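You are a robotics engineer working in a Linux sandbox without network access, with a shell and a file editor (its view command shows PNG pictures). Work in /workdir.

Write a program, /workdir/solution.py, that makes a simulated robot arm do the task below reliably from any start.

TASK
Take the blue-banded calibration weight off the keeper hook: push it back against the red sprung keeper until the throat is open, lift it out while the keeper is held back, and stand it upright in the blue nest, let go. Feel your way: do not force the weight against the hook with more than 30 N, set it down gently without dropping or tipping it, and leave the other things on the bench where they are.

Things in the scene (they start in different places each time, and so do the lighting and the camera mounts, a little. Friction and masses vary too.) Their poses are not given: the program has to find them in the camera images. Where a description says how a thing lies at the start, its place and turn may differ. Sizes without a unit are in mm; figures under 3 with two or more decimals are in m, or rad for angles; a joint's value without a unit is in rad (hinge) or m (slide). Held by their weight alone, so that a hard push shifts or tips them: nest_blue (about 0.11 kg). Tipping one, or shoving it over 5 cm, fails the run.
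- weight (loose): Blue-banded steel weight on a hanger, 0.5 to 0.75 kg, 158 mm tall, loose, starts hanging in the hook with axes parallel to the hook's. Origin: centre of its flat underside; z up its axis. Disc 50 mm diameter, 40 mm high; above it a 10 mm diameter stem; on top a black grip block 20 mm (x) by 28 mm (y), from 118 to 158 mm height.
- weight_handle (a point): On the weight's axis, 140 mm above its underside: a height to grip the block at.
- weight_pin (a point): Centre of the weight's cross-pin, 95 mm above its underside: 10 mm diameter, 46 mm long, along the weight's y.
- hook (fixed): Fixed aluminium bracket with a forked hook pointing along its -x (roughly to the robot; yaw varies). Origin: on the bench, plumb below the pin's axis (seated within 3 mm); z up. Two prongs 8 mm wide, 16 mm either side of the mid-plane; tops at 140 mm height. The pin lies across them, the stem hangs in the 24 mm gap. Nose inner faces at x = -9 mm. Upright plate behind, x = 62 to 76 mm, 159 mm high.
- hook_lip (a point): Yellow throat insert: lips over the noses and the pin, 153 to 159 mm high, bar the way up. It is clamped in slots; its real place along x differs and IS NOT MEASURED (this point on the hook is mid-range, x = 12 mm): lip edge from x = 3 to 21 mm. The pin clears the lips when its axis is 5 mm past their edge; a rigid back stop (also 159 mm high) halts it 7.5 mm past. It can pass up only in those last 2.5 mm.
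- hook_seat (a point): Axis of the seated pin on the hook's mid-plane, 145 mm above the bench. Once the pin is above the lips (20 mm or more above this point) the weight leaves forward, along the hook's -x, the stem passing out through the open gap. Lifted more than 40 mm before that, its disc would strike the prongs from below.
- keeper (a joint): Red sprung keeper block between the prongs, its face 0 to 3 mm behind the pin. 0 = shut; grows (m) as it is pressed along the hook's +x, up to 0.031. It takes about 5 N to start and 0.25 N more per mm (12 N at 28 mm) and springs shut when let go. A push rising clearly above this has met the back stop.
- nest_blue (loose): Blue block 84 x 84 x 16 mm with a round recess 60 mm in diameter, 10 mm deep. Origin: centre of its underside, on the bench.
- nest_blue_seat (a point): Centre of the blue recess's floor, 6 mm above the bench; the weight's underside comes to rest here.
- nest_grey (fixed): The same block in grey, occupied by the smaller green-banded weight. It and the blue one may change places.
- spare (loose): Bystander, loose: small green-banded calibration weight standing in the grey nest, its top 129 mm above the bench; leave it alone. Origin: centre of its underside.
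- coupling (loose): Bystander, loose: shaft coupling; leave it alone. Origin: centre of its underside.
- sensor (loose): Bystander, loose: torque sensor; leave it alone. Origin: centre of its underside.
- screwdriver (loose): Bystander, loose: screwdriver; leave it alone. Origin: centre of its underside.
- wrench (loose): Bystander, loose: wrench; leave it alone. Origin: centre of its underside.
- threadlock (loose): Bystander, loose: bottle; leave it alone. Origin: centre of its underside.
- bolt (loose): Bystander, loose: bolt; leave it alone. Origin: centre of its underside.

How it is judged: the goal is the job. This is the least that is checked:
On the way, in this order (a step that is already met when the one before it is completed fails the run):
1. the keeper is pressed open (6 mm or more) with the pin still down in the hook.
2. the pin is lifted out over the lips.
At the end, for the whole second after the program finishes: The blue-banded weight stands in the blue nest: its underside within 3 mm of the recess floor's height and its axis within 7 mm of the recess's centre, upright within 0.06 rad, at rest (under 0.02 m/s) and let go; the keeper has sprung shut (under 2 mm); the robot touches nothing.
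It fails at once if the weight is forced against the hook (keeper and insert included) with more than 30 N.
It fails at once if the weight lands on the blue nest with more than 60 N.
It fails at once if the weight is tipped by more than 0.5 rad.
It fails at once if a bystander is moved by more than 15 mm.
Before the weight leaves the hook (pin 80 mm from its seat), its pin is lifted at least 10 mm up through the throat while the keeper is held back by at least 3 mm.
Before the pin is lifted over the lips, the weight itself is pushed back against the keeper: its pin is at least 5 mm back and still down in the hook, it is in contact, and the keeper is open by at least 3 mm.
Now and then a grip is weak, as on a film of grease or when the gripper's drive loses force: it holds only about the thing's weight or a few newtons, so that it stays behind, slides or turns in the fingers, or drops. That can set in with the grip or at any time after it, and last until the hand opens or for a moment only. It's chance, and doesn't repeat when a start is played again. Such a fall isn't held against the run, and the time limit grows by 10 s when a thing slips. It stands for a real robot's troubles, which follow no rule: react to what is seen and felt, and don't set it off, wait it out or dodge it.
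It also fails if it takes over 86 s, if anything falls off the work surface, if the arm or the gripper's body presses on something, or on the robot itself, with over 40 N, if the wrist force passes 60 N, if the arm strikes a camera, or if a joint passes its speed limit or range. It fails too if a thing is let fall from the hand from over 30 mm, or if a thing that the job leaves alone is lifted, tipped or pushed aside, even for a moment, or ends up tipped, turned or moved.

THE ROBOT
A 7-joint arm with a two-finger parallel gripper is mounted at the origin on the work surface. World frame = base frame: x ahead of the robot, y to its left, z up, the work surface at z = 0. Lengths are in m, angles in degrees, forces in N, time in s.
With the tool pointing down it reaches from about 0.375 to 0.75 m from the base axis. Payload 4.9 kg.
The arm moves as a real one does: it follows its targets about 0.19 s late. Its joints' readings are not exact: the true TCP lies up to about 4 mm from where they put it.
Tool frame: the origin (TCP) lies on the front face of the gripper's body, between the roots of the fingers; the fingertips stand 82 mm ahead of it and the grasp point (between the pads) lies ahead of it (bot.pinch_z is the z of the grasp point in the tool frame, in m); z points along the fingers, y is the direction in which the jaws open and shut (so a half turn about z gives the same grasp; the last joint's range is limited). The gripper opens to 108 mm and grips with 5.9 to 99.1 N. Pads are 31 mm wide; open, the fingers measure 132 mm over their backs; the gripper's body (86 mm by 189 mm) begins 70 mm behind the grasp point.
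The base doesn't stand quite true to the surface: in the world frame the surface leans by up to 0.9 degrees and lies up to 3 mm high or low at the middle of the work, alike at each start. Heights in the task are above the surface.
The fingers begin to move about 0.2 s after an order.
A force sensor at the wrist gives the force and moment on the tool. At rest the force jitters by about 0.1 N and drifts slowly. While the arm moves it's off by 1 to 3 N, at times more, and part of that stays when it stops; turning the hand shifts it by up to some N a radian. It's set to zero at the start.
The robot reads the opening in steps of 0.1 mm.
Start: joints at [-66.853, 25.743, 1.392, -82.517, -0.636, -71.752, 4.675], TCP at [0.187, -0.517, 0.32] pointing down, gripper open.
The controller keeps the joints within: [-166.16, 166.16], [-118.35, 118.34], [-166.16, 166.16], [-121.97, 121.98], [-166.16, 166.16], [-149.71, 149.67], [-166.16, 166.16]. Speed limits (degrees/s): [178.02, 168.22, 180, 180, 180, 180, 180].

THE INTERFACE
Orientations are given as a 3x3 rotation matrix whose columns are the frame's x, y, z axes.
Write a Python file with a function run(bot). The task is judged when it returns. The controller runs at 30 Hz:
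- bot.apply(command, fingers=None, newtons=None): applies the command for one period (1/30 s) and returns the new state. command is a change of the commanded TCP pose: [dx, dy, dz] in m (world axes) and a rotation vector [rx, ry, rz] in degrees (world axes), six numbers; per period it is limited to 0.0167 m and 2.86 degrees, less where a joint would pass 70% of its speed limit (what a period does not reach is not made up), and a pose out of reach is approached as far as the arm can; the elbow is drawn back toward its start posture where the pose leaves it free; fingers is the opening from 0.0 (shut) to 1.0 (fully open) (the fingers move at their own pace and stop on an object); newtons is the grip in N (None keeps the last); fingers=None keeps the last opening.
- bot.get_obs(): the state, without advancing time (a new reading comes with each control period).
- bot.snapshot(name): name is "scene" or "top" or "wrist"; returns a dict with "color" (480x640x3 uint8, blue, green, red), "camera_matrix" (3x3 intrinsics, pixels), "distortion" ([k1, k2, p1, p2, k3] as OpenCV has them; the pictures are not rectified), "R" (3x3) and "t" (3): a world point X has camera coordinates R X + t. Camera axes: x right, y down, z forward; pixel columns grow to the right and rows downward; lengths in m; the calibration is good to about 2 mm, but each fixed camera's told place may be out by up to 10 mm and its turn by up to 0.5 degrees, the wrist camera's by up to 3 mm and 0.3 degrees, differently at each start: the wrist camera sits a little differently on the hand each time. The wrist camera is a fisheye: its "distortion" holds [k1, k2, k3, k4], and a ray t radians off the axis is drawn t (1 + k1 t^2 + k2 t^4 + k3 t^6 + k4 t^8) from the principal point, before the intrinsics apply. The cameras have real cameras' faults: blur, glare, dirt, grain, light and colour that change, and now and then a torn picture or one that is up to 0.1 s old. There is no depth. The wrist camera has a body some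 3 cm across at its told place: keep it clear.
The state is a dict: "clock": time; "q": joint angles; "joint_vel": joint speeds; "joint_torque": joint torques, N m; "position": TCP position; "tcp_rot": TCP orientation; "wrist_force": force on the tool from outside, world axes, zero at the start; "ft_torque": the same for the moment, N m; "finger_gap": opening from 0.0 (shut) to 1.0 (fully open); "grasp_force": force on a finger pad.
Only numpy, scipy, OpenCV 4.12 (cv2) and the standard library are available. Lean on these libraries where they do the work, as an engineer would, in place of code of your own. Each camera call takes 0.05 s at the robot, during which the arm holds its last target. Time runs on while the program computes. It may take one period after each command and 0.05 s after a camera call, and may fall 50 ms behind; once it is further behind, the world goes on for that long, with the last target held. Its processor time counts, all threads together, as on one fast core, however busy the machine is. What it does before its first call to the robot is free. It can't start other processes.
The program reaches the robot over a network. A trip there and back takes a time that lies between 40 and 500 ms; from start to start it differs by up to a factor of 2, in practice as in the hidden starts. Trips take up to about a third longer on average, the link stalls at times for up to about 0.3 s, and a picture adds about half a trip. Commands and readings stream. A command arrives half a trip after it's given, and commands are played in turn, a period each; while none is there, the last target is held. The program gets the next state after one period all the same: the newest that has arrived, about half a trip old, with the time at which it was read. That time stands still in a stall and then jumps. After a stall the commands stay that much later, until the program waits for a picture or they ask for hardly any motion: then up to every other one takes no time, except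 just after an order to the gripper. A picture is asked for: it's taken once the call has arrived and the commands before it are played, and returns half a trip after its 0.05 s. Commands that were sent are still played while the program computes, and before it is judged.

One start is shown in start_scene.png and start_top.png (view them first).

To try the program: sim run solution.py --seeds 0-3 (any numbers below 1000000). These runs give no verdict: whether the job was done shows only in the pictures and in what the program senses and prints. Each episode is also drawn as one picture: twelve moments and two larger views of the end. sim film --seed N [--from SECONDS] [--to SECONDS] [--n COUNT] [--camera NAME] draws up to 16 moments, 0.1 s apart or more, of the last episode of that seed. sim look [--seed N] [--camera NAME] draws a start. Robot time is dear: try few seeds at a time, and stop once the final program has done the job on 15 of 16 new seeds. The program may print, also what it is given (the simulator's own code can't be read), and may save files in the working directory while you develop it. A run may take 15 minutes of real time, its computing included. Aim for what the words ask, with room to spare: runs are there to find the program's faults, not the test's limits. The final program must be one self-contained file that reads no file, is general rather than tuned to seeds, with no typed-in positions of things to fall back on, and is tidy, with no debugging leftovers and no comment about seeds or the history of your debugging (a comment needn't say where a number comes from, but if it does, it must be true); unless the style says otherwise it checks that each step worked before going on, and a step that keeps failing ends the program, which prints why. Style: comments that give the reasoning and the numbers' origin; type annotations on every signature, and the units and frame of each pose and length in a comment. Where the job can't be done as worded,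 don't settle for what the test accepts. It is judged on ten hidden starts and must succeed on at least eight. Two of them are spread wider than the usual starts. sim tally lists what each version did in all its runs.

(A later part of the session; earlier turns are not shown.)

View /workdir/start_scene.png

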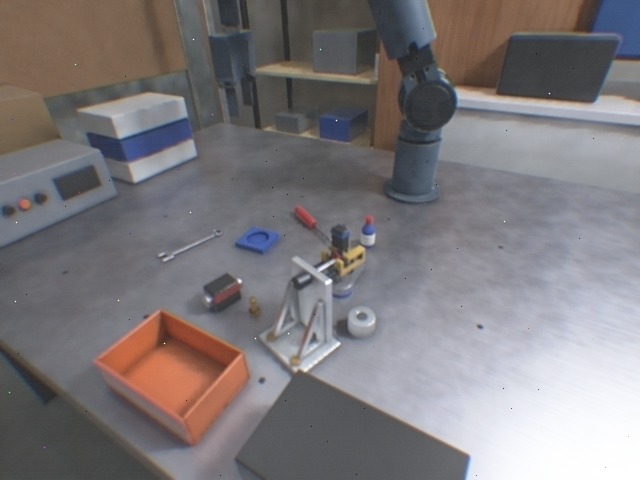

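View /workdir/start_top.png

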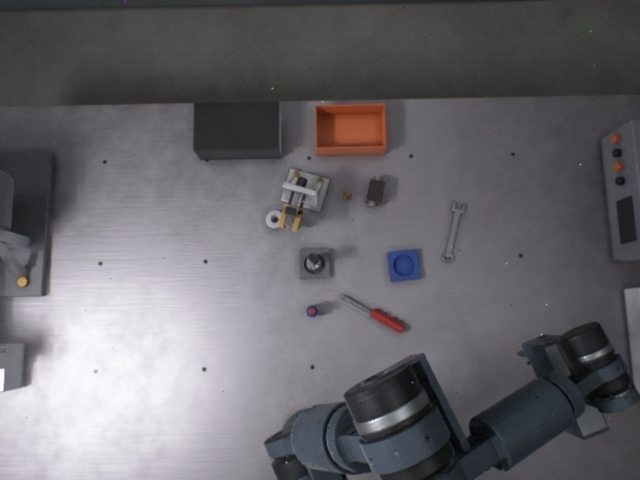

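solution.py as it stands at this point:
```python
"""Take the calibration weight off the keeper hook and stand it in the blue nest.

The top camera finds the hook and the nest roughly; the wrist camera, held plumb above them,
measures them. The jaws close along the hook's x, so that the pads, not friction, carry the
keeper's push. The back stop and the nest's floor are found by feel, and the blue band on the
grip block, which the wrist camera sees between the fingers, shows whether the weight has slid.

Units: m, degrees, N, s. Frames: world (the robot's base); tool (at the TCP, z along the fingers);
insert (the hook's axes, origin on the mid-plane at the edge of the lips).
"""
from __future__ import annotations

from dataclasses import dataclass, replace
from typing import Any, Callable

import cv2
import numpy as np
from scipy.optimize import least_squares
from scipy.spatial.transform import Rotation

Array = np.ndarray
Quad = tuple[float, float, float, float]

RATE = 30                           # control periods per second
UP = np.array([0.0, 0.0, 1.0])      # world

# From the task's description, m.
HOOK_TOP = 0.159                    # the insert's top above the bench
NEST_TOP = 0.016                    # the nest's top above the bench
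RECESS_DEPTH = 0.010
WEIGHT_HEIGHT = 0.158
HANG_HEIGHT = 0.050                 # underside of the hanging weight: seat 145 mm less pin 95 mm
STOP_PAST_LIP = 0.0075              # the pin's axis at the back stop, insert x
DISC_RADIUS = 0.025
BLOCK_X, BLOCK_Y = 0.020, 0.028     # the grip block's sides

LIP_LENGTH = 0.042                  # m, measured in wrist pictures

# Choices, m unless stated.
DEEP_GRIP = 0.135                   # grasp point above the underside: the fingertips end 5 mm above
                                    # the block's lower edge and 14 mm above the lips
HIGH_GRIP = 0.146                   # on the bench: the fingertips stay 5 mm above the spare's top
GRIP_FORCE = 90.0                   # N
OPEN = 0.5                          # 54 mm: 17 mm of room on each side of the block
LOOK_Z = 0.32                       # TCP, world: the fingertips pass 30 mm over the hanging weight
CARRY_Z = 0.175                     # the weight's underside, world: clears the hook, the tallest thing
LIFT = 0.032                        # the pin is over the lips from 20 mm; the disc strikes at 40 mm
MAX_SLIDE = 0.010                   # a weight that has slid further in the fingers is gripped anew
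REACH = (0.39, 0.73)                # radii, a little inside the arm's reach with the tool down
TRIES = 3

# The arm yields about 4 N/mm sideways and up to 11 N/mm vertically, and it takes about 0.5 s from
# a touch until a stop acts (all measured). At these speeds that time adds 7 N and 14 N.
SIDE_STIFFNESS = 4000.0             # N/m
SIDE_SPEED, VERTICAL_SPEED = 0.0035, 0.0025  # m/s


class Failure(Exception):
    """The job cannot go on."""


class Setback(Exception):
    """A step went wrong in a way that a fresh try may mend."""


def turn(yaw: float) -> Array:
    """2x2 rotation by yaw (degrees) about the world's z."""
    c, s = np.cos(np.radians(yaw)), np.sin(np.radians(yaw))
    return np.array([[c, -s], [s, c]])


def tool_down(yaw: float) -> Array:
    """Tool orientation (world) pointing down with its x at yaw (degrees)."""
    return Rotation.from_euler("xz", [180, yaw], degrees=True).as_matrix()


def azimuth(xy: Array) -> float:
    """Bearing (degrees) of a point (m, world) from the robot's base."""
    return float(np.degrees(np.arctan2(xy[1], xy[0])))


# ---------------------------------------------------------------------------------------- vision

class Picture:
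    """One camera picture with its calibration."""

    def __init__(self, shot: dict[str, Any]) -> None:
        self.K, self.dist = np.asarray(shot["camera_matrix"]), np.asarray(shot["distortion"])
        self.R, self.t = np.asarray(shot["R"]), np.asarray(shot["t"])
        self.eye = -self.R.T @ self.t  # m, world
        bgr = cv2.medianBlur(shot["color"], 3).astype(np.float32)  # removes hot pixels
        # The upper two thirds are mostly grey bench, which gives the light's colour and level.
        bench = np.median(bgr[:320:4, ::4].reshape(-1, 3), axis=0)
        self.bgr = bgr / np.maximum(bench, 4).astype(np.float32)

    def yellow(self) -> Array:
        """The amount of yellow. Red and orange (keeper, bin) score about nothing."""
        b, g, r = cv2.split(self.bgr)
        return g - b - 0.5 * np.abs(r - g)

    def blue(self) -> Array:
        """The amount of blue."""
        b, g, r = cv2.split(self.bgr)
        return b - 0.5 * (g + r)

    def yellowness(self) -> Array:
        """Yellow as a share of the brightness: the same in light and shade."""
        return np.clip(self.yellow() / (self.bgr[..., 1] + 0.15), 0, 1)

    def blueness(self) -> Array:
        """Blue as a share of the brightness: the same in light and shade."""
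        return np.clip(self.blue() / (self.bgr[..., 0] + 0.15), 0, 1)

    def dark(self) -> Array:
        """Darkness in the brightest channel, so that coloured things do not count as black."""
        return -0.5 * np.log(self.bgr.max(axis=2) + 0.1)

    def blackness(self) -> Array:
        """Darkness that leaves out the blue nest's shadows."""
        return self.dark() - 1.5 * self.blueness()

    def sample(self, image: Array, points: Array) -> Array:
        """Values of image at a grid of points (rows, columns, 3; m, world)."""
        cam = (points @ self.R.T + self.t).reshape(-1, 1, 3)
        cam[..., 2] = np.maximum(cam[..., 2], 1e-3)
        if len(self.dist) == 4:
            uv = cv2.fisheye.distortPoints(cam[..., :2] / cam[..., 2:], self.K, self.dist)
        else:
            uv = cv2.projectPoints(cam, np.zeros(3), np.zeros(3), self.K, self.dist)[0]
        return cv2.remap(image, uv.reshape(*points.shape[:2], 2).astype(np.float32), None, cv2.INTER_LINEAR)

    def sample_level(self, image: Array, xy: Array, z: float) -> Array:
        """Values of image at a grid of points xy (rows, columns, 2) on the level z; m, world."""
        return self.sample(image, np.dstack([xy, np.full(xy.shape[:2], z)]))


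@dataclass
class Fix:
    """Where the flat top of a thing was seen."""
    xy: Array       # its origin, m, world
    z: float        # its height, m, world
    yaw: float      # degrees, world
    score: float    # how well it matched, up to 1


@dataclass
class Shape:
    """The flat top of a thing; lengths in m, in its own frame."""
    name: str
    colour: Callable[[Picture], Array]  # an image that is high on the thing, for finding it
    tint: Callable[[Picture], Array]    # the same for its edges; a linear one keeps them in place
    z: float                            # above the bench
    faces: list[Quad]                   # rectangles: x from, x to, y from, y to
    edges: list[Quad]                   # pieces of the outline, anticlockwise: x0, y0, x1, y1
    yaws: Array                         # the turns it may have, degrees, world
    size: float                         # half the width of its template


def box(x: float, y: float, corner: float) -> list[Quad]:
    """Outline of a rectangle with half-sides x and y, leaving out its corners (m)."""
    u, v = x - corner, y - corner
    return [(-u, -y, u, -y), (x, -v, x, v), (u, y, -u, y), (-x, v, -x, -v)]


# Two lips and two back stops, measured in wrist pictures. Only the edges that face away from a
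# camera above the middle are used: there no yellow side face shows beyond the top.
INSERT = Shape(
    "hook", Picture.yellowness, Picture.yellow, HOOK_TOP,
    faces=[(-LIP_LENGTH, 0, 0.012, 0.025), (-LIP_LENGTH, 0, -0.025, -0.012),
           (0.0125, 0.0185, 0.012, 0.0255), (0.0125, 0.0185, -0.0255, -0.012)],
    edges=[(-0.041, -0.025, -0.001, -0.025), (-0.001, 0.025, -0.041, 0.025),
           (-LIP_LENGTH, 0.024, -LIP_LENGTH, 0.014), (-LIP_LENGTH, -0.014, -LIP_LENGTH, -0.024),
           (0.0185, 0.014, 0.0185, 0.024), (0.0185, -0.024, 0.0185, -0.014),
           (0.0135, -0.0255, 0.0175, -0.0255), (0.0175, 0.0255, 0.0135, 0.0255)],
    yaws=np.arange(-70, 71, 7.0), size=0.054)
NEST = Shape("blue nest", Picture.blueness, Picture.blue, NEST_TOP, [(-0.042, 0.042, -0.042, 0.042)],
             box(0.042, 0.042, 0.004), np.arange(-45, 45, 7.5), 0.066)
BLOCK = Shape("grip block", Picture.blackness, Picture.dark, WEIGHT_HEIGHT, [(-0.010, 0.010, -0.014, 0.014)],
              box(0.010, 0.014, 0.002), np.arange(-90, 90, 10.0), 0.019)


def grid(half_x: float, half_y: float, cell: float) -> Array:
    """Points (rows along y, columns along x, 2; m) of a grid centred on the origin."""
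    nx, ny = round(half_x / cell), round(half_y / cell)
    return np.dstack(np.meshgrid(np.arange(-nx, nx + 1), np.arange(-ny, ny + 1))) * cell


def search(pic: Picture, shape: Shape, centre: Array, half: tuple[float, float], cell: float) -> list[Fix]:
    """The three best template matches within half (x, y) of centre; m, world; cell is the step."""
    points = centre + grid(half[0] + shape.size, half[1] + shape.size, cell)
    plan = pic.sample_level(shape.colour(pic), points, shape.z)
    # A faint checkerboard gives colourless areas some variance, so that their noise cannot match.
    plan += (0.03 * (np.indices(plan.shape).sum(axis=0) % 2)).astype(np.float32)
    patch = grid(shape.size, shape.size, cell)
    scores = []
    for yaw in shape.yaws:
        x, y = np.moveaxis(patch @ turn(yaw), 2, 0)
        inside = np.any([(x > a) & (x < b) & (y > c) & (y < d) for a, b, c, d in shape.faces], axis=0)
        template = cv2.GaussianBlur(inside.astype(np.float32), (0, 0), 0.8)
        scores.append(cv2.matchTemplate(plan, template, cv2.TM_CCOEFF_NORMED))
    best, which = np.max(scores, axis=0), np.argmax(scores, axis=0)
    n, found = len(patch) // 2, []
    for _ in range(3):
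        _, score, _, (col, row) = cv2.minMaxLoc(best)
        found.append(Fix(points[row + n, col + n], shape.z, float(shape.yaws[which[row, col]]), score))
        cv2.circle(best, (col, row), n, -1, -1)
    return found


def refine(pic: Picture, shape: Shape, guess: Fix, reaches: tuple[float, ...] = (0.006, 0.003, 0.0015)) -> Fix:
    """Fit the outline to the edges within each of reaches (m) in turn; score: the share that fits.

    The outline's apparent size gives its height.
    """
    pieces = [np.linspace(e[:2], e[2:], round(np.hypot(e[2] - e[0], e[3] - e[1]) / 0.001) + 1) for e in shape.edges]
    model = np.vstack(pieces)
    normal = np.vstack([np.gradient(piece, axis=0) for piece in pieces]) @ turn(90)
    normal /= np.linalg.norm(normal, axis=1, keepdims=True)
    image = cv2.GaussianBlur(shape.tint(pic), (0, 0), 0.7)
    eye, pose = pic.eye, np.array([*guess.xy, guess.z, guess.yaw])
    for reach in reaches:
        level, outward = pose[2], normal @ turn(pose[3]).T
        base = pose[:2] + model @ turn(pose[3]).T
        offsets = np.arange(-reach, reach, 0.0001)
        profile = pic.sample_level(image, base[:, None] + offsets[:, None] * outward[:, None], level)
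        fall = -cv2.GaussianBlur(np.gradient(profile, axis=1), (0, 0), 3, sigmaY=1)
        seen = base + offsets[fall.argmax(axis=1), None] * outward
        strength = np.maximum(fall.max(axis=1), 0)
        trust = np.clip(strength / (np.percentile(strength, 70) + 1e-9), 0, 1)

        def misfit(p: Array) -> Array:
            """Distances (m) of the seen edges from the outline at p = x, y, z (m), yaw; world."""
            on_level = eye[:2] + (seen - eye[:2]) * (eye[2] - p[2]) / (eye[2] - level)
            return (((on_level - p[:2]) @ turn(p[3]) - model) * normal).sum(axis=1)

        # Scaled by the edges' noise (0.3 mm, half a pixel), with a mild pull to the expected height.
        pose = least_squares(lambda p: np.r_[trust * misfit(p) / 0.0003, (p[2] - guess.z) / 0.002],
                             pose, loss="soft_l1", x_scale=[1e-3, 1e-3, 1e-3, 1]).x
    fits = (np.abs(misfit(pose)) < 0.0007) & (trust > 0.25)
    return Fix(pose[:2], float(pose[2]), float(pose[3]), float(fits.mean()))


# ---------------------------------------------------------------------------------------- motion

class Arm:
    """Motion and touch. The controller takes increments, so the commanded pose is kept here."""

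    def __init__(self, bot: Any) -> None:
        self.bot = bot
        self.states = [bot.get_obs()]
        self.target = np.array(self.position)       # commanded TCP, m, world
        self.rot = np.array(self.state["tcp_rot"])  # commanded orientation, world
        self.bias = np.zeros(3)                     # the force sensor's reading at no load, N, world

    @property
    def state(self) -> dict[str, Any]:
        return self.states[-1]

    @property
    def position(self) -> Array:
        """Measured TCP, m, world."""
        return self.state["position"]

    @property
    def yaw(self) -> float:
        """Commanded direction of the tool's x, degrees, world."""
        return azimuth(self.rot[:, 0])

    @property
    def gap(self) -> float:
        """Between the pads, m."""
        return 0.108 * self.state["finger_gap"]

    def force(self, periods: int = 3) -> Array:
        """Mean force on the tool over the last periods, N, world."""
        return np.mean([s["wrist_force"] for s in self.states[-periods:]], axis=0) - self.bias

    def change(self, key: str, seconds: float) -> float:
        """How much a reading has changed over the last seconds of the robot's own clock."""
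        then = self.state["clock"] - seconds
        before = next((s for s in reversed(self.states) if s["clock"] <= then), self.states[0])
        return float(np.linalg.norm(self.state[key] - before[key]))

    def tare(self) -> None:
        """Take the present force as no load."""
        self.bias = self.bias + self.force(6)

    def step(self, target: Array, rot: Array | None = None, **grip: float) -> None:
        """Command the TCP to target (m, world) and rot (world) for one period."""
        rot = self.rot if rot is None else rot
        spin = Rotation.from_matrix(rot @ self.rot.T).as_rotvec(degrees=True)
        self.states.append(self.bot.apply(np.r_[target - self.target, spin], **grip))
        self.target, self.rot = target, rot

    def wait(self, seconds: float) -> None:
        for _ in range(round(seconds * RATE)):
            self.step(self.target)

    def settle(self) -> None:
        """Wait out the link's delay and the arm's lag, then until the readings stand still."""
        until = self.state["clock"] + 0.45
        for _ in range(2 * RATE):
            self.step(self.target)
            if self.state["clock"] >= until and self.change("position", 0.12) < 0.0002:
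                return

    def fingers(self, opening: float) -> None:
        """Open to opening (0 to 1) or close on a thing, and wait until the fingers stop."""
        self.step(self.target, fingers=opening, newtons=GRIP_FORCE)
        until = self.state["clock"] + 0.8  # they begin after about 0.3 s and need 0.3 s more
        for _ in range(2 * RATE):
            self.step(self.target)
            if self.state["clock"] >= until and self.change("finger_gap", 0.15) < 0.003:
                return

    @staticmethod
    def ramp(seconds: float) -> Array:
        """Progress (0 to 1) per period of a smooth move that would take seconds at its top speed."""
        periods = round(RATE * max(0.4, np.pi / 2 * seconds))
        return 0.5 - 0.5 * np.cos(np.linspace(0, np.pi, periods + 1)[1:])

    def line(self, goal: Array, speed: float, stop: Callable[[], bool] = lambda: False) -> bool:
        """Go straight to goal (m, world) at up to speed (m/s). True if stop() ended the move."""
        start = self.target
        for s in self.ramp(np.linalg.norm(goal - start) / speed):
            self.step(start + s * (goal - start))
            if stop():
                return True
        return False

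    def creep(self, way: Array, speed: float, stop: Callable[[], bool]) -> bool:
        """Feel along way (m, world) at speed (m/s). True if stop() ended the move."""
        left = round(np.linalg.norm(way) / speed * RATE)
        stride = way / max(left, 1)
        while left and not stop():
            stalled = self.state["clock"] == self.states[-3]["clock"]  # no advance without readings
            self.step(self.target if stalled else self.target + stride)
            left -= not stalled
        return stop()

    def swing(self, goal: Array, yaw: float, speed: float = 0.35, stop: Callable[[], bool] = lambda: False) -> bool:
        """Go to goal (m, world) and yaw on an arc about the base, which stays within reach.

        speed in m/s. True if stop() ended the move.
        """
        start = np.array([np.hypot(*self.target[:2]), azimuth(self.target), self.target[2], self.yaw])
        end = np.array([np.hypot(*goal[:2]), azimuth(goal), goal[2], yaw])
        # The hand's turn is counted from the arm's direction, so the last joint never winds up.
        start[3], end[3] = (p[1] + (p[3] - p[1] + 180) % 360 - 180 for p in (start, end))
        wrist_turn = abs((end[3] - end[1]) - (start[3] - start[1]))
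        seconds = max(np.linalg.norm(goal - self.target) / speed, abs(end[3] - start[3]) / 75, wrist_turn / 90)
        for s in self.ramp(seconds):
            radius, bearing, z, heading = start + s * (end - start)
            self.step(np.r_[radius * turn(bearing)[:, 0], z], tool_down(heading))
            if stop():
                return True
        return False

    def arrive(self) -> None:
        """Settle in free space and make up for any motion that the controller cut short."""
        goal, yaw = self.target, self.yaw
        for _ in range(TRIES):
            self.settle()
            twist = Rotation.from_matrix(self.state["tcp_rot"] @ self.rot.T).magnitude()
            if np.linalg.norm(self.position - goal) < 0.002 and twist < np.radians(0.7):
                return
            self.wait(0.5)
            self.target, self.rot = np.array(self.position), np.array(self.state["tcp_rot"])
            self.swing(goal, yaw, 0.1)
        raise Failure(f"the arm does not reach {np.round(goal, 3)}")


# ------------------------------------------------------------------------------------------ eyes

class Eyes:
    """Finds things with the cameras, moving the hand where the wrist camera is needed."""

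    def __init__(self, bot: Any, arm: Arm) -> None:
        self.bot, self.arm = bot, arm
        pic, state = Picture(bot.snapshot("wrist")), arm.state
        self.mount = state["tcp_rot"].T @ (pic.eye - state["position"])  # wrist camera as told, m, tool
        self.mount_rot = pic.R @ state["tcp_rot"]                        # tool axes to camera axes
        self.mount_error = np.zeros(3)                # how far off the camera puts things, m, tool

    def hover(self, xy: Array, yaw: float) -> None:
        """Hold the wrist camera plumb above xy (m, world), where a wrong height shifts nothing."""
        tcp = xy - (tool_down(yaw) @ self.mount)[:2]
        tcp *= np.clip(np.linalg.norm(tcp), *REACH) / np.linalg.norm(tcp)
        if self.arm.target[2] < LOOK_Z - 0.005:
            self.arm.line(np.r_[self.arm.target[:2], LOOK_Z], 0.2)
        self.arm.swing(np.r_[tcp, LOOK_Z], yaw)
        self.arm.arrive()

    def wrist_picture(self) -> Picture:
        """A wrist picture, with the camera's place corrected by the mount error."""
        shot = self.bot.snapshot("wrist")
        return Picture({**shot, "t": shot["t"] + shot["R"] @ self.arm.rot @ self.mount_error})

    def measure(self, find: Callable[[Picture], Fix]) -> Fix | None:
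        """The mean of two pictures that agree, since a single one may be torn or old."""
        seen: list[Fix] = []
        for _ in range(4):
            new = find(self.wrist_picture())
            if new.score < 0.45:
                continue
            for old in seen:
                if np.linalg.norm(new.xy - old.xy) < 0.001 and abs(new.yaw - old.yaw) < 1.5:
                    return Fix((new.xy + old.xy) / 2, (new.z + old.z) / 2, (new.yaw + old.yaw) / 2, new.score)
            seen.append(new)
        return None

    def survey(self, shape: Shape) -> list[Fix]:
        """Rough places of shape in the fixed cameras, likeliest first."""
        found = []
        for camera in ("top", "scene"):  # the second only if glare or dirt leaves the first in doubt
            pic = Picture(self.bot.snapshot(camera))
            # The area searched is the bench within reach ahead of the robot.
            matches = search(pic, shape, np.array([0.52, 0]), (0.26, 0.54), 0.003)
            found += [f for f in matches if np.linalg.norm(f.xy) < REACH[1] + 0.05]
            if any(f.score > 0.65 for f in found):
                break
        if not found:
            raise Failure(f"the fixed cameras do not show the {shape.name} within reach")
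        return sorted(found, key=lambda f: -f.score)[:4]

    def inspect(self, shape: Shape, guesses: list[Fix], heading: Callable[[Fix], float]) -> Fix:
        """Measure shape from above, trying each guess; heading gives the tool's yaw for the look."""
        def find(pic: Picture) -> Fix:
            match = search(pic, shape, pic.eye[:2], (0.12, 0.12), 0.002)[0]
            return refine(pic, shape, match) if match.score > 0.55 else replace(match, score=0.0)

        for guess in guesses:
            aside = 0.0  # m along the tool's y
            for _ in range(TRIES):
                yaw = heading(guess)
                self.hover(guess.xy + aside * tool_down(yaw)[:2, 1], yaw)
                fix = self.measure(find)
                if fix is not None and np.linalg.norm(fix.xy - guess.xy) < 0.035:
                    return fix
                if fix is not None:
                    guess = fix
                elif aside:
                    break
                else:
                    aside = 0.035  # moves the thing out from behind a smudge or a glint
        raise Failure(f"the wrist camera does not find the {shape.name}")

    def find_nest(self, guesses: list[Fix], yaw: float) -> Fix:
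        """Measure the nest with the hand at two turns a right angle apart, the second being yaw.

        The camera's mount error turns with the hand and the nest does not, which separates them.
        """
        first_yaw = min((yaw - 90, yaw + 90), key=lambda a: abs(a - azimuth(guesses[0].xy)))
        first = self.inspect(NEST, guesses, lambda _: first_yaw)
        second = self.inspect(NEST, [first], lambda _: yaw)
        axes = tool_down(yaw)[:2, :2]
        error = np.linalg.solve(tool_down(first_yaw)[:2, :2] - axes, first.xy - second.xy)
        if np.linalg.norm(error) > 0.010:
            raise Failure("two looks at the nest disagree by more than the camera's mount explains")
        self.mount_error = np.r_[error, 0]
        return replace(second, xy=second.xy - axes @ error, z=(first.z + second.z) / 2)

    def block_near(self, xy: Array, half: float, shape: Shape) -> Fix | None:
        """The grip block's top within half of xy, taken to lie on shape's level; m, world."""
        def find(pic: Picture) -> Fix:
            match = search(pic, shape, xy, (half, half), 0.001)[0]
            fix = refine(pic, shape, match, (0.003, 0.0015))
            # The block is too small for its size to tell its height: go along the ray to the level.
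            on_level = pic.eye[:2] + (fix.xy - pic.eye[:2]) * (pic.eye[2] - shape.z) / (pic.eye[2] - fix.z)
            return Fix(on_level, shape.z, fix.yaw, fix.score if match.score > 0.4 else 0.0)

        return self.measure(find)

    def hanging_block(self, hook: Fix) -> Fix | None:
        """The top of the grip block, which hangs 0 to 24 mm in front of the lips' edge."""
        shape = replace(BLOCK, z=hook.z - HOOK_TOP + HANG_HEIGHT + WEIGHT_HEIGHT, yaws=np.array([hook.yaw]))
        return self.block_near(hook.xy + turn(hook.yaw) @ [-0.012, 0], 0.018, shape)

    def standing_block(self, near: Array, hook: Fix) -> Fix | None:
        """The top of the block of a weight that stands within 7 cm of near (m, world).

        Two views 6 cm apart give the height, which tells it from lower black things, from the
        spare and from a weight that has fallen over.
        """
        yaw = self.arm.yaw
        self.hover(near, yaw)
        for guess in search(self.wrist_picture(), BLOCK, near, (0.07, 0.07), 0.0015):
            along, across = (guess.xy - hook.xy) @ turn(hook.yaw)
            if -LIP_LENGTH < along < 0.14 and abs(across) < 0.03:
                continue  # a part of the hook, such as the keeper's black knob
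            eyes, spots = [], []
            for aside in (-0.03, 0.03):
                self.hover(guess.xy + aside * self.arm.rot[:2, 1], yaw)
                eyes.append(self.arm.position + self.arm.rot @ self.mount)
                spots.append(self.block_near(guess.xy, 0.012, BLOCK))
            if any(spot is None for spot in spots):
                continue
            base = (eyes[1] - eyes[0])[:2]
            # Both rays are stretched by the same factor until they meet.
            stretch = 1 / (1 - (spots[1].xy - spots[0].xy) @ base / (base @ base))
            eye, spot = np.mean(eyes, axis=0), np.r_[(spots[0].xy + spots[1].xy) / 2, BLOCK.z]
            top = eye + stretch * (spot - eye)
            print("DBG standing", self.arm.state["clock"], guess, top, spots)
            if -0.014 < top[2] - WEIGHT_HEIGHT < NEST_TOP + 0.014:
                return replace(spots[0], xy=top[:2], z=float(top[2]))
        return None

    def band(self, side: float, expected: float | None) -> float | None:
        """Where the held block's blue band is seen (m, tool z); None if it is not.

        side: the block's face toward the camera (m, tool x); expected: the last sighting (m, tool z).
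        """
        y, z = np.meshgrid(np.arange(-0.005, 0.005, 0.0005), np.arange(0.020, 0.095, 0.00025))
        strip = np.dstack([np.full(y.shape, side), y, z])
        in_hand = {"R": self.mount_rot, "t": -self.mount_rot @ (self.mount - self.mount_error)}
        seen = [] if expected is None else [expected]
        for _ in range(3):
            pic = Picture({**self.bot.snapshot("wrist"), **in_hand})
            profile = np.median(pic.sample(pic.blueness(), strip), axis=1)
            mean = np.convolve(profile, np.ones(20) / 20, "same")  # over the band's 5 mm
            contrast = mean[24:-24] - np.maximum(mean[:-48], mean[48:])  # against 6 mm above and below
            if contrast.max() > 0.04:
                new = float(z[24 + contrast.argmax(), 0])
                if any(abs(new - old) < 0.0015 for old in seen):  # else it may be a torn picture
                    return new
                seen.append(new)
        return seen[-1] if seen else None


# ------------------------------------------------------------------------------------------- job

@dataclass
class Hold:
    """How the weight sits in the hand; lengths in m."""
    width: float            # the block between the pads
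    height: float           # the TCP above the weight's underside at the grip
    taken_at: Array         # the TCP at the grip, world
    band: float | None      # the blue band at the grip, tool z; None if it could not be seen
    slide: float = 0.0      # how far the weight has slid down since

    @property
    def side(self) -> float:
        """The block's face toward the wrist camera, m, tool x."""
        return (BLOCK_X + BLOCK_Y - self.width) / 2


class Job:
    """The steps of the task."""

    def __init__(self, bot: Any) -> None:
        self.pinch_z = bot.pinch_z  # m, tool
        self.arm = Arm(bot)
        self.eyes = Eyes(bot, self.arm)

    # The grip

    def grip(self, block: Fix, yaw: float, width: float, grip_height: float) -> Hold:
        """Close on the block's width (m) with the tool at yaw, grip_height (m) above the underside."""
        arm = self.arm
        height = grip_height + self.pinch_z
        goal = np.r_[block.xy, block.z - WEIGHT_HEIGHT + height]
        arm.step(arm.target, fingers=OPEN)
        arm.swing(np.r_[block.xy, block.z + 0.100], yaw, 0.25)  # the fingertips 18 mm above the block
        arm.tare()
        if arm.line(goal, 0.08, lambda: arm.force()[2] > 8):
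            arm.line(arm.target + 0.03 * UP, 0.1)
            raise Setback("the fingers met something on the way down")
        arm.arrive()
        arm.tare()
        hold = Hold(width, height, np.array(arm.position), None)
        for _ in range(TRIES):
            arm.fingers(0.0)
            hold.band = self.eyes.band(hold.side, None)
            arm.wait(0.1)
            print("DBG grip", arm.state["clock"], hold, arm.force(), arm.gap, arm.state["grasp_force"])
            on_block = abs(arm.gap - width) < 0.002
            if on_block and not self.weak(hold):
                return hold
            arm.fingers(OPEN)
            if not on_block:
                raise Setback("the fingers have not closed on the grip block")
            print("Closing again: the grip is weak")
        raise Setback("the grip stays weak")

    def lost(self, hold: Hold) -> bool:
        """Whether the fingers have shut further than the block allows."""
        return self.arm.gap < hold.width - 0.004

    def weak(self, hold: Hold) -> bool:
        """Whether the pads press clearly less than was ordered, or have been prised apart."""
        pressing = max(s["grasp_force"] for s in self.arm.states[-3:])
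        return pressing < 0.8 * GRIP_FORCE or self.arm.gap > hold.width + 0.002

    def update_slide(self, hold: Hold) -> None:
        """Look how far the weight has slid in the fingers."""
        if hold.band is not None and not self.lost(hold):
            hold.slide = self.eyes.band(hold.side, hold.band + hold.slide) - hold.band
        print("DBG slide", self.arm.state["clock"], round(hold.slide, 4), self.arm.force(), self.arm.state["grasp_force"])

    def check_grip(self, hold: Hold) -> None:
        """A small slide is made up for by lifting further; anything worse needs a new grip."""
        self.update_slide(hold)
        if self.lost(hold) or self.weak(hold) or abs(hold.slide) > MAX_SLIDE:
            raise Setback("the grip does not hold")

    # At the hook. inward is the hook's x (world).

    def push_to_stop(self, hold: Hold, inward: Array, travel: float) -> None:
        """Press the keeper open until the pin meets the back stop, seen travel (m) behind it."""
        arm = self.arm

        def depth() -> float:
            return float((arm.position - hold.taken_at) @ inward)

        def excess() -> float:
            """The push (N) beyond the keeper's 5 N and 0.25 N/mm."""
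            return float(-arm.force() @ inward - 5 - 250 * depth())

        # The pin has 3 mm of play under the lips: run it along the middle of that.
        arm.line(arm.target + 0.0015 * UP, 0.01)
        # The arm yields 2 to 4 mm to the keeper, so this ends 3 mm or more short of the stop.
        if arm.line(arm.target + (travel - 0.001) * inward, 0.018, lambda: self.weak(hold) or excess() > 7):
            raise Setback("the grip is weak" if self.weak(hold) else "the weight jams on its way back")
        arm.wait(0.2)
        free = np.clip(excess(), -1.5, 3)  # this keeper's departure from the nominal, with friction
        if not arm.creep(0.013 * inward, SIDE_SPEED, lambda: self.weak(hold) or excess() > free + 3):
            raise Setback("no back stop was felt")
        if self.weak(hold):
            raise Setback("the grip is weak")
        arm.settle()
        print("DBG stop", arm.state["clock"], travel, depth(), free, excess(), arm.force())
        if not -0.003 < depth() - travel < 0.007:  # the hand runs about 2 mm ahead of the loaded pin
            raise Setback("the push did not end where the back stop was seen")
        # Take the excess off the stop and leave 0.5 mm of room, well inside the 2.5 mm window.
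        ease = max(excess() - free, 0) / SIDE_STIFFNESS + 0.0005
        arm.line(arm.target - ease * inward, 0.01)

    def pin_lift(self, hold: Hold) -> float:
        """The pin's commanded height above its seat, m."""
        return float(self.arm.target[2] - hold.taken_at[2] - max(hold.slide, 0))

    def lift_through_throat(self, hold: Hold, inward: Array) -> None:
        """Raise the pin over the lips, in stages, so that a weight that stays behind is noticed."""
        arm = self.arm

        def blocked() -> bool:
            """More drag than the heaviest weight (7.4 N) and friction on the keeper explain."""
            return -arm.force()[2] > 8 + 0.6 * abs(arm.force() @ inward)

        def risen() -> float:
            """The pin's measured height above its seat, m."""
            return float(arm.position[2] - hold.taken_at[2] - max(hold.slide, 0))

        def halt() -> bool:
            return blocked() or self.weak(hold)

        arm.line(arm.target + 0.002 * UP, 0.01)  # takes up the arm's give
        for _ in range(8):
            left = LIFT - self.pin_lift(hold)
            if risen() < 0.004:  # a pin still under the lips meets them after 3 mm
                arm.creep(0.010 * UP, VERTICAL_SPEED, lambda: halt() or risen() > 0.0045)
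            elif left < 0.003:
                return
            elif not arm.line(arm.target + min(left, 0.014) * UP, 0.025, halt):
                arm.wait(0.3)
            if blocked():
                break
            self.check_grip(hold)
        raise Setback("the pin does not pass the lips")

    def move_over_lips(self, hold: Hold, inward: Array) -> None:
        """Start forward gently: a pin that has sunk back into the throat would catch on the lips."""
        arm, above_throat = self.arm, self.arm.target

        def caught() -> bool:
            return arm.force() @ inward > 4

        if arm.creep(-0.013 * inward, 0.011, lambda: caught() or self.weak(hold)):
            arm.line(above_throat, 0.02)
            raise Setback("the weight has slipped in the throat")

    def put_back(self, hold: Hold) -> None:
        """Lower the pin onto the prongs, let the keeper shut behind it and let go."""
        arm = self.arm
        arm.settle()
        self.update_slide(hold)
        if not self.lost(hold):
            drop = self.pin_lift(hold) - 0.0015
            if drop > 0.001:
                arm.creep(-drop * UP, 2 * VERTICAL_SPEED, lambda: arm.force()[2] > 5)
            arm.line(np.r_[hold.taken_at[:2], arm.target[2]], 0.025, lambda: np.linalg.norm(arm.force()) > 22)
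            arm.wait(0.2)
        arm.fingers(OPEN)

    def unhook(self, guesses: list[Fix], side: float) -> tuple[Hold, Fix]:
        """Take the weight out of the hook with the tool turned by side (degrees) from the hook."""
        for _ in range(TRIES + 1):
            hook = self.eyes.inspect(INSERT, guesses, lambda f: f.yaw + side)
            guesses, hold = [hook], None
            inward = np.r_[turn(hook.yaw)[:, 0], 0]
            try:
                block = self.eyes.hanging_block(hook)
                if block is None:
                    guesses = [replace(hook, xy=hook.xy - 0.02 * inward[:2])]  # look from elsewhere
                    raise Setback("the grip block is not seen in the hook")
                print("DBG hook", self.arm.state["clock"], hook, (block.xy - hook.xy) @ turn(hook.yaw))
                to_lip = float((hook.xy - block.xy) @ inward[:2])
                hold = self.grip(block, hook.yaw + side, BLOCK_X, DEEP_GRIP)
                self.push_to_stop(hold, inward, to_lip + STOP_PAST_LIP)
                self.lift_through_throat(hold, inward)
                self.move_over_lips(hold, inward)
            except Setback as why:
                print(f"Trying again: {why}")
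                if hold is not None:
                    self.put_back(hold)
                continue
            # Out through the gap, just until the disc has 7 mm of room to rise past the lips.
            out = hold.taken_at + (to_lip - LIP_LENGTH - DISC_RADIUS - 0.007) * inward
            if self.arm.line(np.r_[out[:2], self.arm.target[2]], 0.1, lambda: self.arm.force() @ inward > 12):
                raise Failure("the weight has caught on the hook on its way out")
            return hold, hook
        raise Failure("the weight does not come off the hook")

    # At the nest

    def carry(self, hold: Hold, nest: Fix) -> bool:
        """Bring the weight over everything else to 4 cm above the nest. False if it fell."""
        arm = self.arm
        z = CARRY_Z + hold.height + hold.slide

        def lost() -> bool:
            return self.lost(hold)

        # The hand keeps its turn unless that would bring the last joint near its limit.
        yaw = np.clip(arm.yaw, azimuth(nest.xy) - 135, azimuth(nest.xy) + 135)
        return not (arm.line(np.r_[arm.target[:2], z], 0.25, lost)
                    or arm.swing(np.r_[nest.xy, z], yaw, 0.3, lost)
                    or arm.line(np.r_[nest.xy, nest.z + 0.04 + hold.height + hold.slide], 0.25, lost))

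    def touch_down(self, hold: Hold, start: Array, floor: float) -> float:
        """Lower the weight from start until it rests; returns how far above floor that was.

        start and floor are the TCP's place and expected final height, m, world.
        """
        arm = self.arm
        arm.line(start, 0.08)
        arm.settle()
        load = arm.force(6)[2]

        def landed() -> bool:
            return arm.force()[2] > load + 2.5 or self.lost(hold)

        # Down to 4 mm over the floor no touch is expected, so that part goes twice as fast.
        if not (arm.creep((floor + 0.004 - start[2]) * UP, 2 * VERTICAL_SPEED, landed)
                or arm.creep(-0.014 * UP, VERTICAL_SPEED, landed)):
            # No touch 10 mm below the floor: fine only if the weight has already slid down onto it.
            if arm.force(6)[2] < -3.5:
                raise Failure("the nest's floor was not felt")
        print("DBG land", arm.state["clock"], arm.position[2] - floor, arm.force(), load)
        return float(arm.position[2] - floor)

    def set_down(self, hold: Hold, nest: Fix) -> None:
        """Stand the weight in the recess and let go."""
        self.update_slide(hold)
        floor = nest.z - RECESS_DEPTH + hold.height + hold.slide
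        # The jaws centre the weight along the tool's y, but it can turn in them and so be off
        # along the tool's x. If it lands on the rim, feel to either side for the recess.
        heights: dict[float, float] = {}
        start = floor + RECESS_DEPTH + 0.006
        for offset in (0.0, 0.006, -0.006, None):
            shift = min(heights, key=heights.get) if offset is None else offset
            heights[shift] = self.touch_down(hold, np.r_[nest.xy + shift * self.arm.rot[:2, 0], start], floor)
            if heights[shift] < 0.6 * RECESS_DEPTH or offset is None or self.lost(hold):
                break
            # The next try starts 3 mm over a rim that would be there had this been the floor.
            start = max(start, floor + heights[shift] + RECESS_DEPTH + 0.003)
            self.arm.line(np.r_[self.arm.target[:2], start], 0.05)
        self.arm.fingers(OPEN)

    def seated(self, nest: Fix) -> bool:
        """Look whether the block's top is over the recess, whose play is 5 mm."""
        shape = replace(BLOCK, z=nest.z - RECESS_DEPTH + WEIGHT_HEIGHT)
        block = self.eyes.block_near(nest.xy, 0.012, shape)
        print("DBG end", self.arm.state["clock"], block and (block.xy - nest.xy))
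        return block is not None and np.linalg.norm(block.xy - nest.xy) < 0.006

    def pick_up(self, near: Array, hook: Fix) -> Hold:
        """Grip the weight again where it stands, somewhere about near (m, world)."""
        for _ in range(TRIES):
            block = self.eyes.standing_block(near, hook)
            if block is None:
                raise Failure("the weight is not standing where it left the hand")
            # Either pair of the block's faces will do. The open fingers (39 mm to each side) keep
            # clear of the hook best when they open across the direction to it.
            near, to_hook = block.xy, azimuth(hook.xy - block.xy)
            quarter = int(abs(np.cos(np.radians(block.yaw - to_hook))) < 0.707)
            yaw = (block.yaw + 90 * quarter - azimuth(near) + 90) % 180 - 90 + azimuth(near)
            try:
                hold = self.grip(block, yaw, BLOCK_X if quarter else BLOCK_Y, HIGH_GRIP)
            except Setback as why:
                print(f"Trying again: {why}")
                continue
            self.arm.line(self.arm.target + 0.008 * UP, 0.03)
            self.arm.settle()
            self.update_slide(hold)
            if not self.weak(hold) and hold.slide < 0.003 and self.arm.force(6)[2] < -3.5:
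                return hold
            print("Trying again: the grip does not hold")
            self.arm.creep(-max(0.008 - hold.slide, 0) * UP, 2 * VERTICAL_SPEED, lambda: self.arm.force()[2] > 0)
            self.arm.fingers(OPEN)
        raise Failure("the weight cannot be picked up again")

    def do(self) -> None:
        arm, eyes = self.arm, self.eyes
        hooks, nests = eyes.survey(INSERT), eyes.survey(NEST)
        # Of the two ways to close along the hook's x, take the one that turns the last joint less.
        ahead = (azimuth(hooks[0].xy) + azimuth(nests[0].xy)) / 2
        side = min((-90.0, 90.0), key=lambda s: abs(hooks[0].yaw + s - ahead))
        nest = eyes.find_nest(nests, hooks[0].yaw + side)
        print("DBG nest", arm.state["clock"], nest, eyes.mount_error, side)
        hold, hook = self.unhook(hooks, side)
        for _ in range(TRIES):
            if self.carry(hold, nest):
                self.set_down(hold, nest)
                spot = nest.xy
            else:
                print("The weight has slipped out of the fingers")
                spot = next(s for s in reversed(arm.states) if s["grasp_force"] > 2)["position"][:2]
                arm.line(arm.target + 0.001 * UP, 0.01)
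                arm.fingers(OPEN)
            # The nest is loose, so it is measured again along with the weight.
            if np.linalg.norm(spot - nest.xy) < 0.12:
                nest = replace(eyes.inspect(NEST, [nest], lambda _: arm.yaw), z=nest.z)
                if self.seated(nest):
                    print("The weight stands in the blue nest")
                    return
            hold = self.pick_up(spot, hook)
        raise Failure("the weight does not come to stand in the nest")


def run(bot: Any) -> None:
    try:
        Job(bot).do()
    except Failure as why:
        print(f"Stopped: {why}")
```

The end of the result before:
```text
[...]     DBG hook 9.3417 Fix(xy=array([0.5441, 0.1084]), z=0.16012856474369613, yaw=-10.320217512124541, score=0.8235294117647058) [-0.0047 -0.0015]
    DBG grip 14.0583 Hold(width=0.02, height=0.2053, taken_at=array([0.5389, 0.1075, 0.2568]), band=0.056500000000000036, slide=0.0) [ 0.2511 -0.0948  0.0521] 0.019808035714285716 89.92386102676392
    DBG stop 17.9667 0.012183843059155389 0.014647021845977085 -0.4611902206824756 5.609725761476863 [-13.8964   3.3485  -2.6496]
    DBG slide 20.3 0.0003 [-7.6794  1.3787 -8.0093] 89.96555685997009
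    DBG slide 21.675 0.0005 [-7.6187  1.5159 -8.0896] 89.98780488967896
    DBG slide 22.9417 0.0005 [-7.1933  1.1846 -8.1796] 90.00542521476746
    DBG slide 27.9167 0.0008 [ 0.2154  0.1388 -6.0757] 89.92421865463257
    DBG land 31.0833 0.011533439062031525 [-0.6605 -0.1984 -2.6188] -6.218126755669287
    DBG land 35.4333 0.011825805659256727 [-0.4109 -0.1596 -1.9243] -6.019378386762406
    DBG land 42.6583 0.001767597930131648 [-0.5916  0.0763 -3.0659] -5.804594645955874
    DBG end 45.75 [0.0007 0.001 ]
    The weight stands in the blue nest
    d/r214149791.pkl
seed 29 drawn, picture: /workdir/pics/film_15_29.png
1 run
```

```bash
cd /workdir; python3 - <<'E'
import re
s=open('solution.py').read()
def rep(a,b,n=1):
    global s
    assert s.count(a)==n,(a,s.count(a))
    s=s.replace(a,b)
s=re.sub(r'^ *print\("DBG.*\n','',s,flags=re.M)
rep('''# ---------------------------------------------------------------------------------------- vision''','''def within_reach(xy: Array) -> Array:
    """The nearest point to xy (m, world) that the hand can take at any of the heights used."""
    radius = np.linalg.norm(xy)
    return xy * np.clip(radius, *REACH) / radius


# ---------------------------------------------------------------------------------------- vision''')
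rep('''        tcp = xy - (tool_down(yaw) @ self.mount)[:2]
        tcp *= np.clip(np.linalg.norm(tcp), *REACH) / np.linalg.norm(tcp)
''','''        tcp = within_reach(xy - (tool_down(yaw) @ self.mount)[:2])
''')
rep('''        if not arm.creep(0.013 * inward, SIDE_SPEED, lambda: self.weak(hold) or excess() > free + 3):
''','''
        def at_stop() -> bool:
            """A rise of 3 N where the stop was seen, or of 8 N anywhere."""
            return excess() > (free + 3 if depth() > travel - 0.001 else 8)

        if not arm.creep(0.013 * inward, SIDE_SPEED, lambda: self.weak(hold) or at_stop()):
''')
rep('lambda: caught() or self.weak(hold))','lambda: caught() or self.weak(hold) or self.lost(hold))')
a=s.index('            # Out through the gap, just');b=s.index('            return hold, hook')
s=s[:a]+'            self.leave_hook(hold, inward, to_lip)\n'+s[b:]
rep('''    def put_back(self''','''    def leave_hook(self, hold: Hold, inward: Array, to_lip: float) -> None:
        """Out through the gap, just until the disc has 7 mm of room to rise past the lips.

        to_lip: from the weight's place at the grip to the lips' edge, m along inward.
        """
        arm = self.arm
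        out = hold.taken_at + (to_lip - LIP_LENGTH - DISC_RADIUS - 0.007) * inward
        arm.line(np.r_[out[:2], arm.target[2]], 0.1, lambda: arm.force() @ inward > 12)
        arm.settle()
        if (arm.position - out) @ inward > 0.004:
            raise Failure("the weight does not come clear of the hook")

    def put_back(self''')
a=s.index('        return not (arm.line(np.r_[arm.target[:2], z]');b=s.index('    def touch_down')
s=s[:a]+'''        if (arm.line(np.r_[arm.target[:2], z], 0.25, lost)
                or arm.swing(np.r_[within_reach(nest.xy), z], yaw, 0.3, lost)
                or arm.line(np.r_[nest.xy, nest.z + 0.035 + hold.height + hold.slide], 0.25, lost)):
            return False
        arm.arrive()
        return not lost()

'''+s[b:]
rep('to 4 cm above the nest','to 35 mm above the nest')
rep('''                spot = next(s for s in reversed(arm.states) if s["grasp_force"] > 2)["position"][:2]
                arm.line(arm.target + 0.001 * UP, 0.01)
''','''                held = (s for s in reversed(arm.states) if FULL_OPENING * s["finger_gap"] > hold.width - 0.001)
                spot = next(held)["position"][:2]
''')
rep('return 0.108 * self','return FULL_OPENING * self')
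rep('''DISC_RADIUS = 0.025
''','''DISC_RADIUS = 0.025
FULL_OPENING = 0.108                # of the fingers
''')
rep('''    def do(self) -> None:
''','''    def do(self) -> None:
        """The nest is measured first, so that the weight spends little time in the air."""
''')
rep('''def run(bot: Any) -> None:
''','''def run(bot: Any) -> None:
    """Do the job, or say why it had to stop."""
''')
open('solution.py','w').write(s)
E
cat > t5.py <<'E'
from solution import *
import pickle,glob
np.set_printoptions(precision=1,suppress=True)
for f in sorted(glob.glob('d/r*.pkl'))[1:]:
    S,L=pickle.load(open(f,'rb'))
    for s in S:
        if s['name']!='wrist' or s['obs']['finger_gap']<.9:continue
        p=Picture(s);m=search(p,INSERT,p.eye[:2],(.03,.03),.002)[0]
        if m.score<.55:continue
        h=refine(p,INSERT,m);sh=replace(BLOCK,z=h.z+.049,yaws=np.array([h.yaw]))
        b=search(p,sh,h.xy+turn(h.yaw)@[-.012,0],(.018,.018),.001)[0];r=refine(p,sh,b,(.003,.0015))
        print(f,np.array([m.score,h.score,b.score,r.score])*100,(b.xy-h.xy)@turn(h.yaw)*1e3,(r.xy-h.xy)@turn(h.yaw)*1e3,round(r.yaw-h.yaw,2));break
E
python3 t5.py; grep -n DBG solution.py; sim run solution.py --seeds 100-107
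```

```text
d/r213534755.pkl [ 85.8  77.9  89.6 100. ] [-21.3   1.7] [-22.1   1.6] -0.51
d/r213534870.pkl [ 86.1  95.6  56.3 100. ] [-9.5 -1.4] [-11.2  -1.5] 0.27
d/r213535862.pkl [ 83.9  87.5  87.6 100. ] [-20.   -1.1] [-20.9  -1.7] 0.25
d/r213564221.pkl [ 81.2  88.2  75.5 100. ] [-20.4   1.4] [-21.8   1.9] 0.1
d/r213817919.pkl [ 84.1  83.8  65.3 100. ] [-12.  -0.] [-13.1  -0.2] 0.08
d/r213818477.pkl [ 82.9 100.   70.9  96.4] [-17.2   1.3] [-18.2   1.7] -0.47
d/r213822809.pkl [ 85.2  81.6  75.  100. ] [-15.2  -0.2] [-14.3  -1. ] 1.07
d/r213827662.pkl [ 81.3  79.4  86.9 100. ] [-20.4   1.6] [-21.9   0.3] 0.62
d/r213944588.pkl [86.1 89.  54.1 86.9] [-10.2   1.3] [-8.3  1.1] -0.3
d/r214010041.pkl [ 81.5  81.6  76.4 100. ] [-17.   0.] [-17.    0.1] 0.16
d/r214107005.pkl [83.8 82.4 71.5 97.6] [-9.9  1.8] [-10.2   1. ] -0.58
d/r214149791.pkl [85.3 79.4 70.3 96.4] [-5.4 -2.9] [-4.9 -1.8] -0.76
seed 100: ran (45.38 s)
  peaks (forces smoothed over 0.04 s; joint_speed as a share of its limit): {'wrist_N': 17.51, 'joint_speed': 0.44}
  printed:
    The weight stands in the blue nest
seed 101: ran (42.03 s)
  peaks (forces smoothed over 0.04 s; joint_speed as a share of its limit): {'wrist_N': 17.97, 'joint_speed': 0.44}
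  printed:
    The weight stands in the blue nest
seed 102: ran (43.52 s)
  peaks (forces smoothed over 0.04 s; joint_speed as a share of its limit): {'wrist_N': 18.61, 'joint_speed': 0.44}
  printed:
    The weight stands in the blue nest
seed 103: ran (46.83 s, 0.05 s of it while the program computed)
  peaks (forces smoothed over 0.04 s; joint_speed as a share of its limit): {'wrist_N': 17.24, 'joint_speed': 0.45}
  printed:
    Closing again: the grip is weak
    The weight stands in the blue nest
seed 104: ran (44.61 s)
  peaks (forces smoothed over 0.04 s; joint_speed as a share of its limit): {'wrist_N': 17.05, 'joint_speed': 0.41}
  printed:
    The weight stands in the blue nest
seed 105: ran (43.28 s)
  peaks (forces smoothed over 0.04 s; joint_speed as a share of its limit): {'wrist_N': 16.68, 'joint_speed': 0.43}
  printed:
    The weight stands in the blue nest
seed 106: ran (45.35 s)
  peaks (forces smoothed over 0.04 s; joint_speed as a share of its limit): {'wrist_N': 15.89, 'joint_speed': 0.43}
  printed:
    Closing again: the grip is weak
    The weight stands in the blue nest
seed 107: ran (44.55 s)
  peaks (forces smoothed over 0.04 s; joint_speed as a share of its limit): {'wrist_N': 14.6, 'joint_speed': 0.45}
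  printed:
    The weight stands in the blue nest
seed 100 drawn, picture: /workdir/pics/film_23_100.png
seed 101 drawn, picture: /workdir/pics/film_23_101.png
seed 102 drawn, picture: /workdir/pics/film_23_102.png
seed 103 drawn, picture: /workdir/pics/film_23_103.png
seed 104 drawn, picture: /workdir/pics/film_23_104.png
seed 105 drawn, picture: /workdir/pics/film_23_105.png
seed 106 drawn, picture: /workdir/pics/film_23_106.png
seed 107 drawn, picture: /workdir/pics/film_23_107.png
8 run
```

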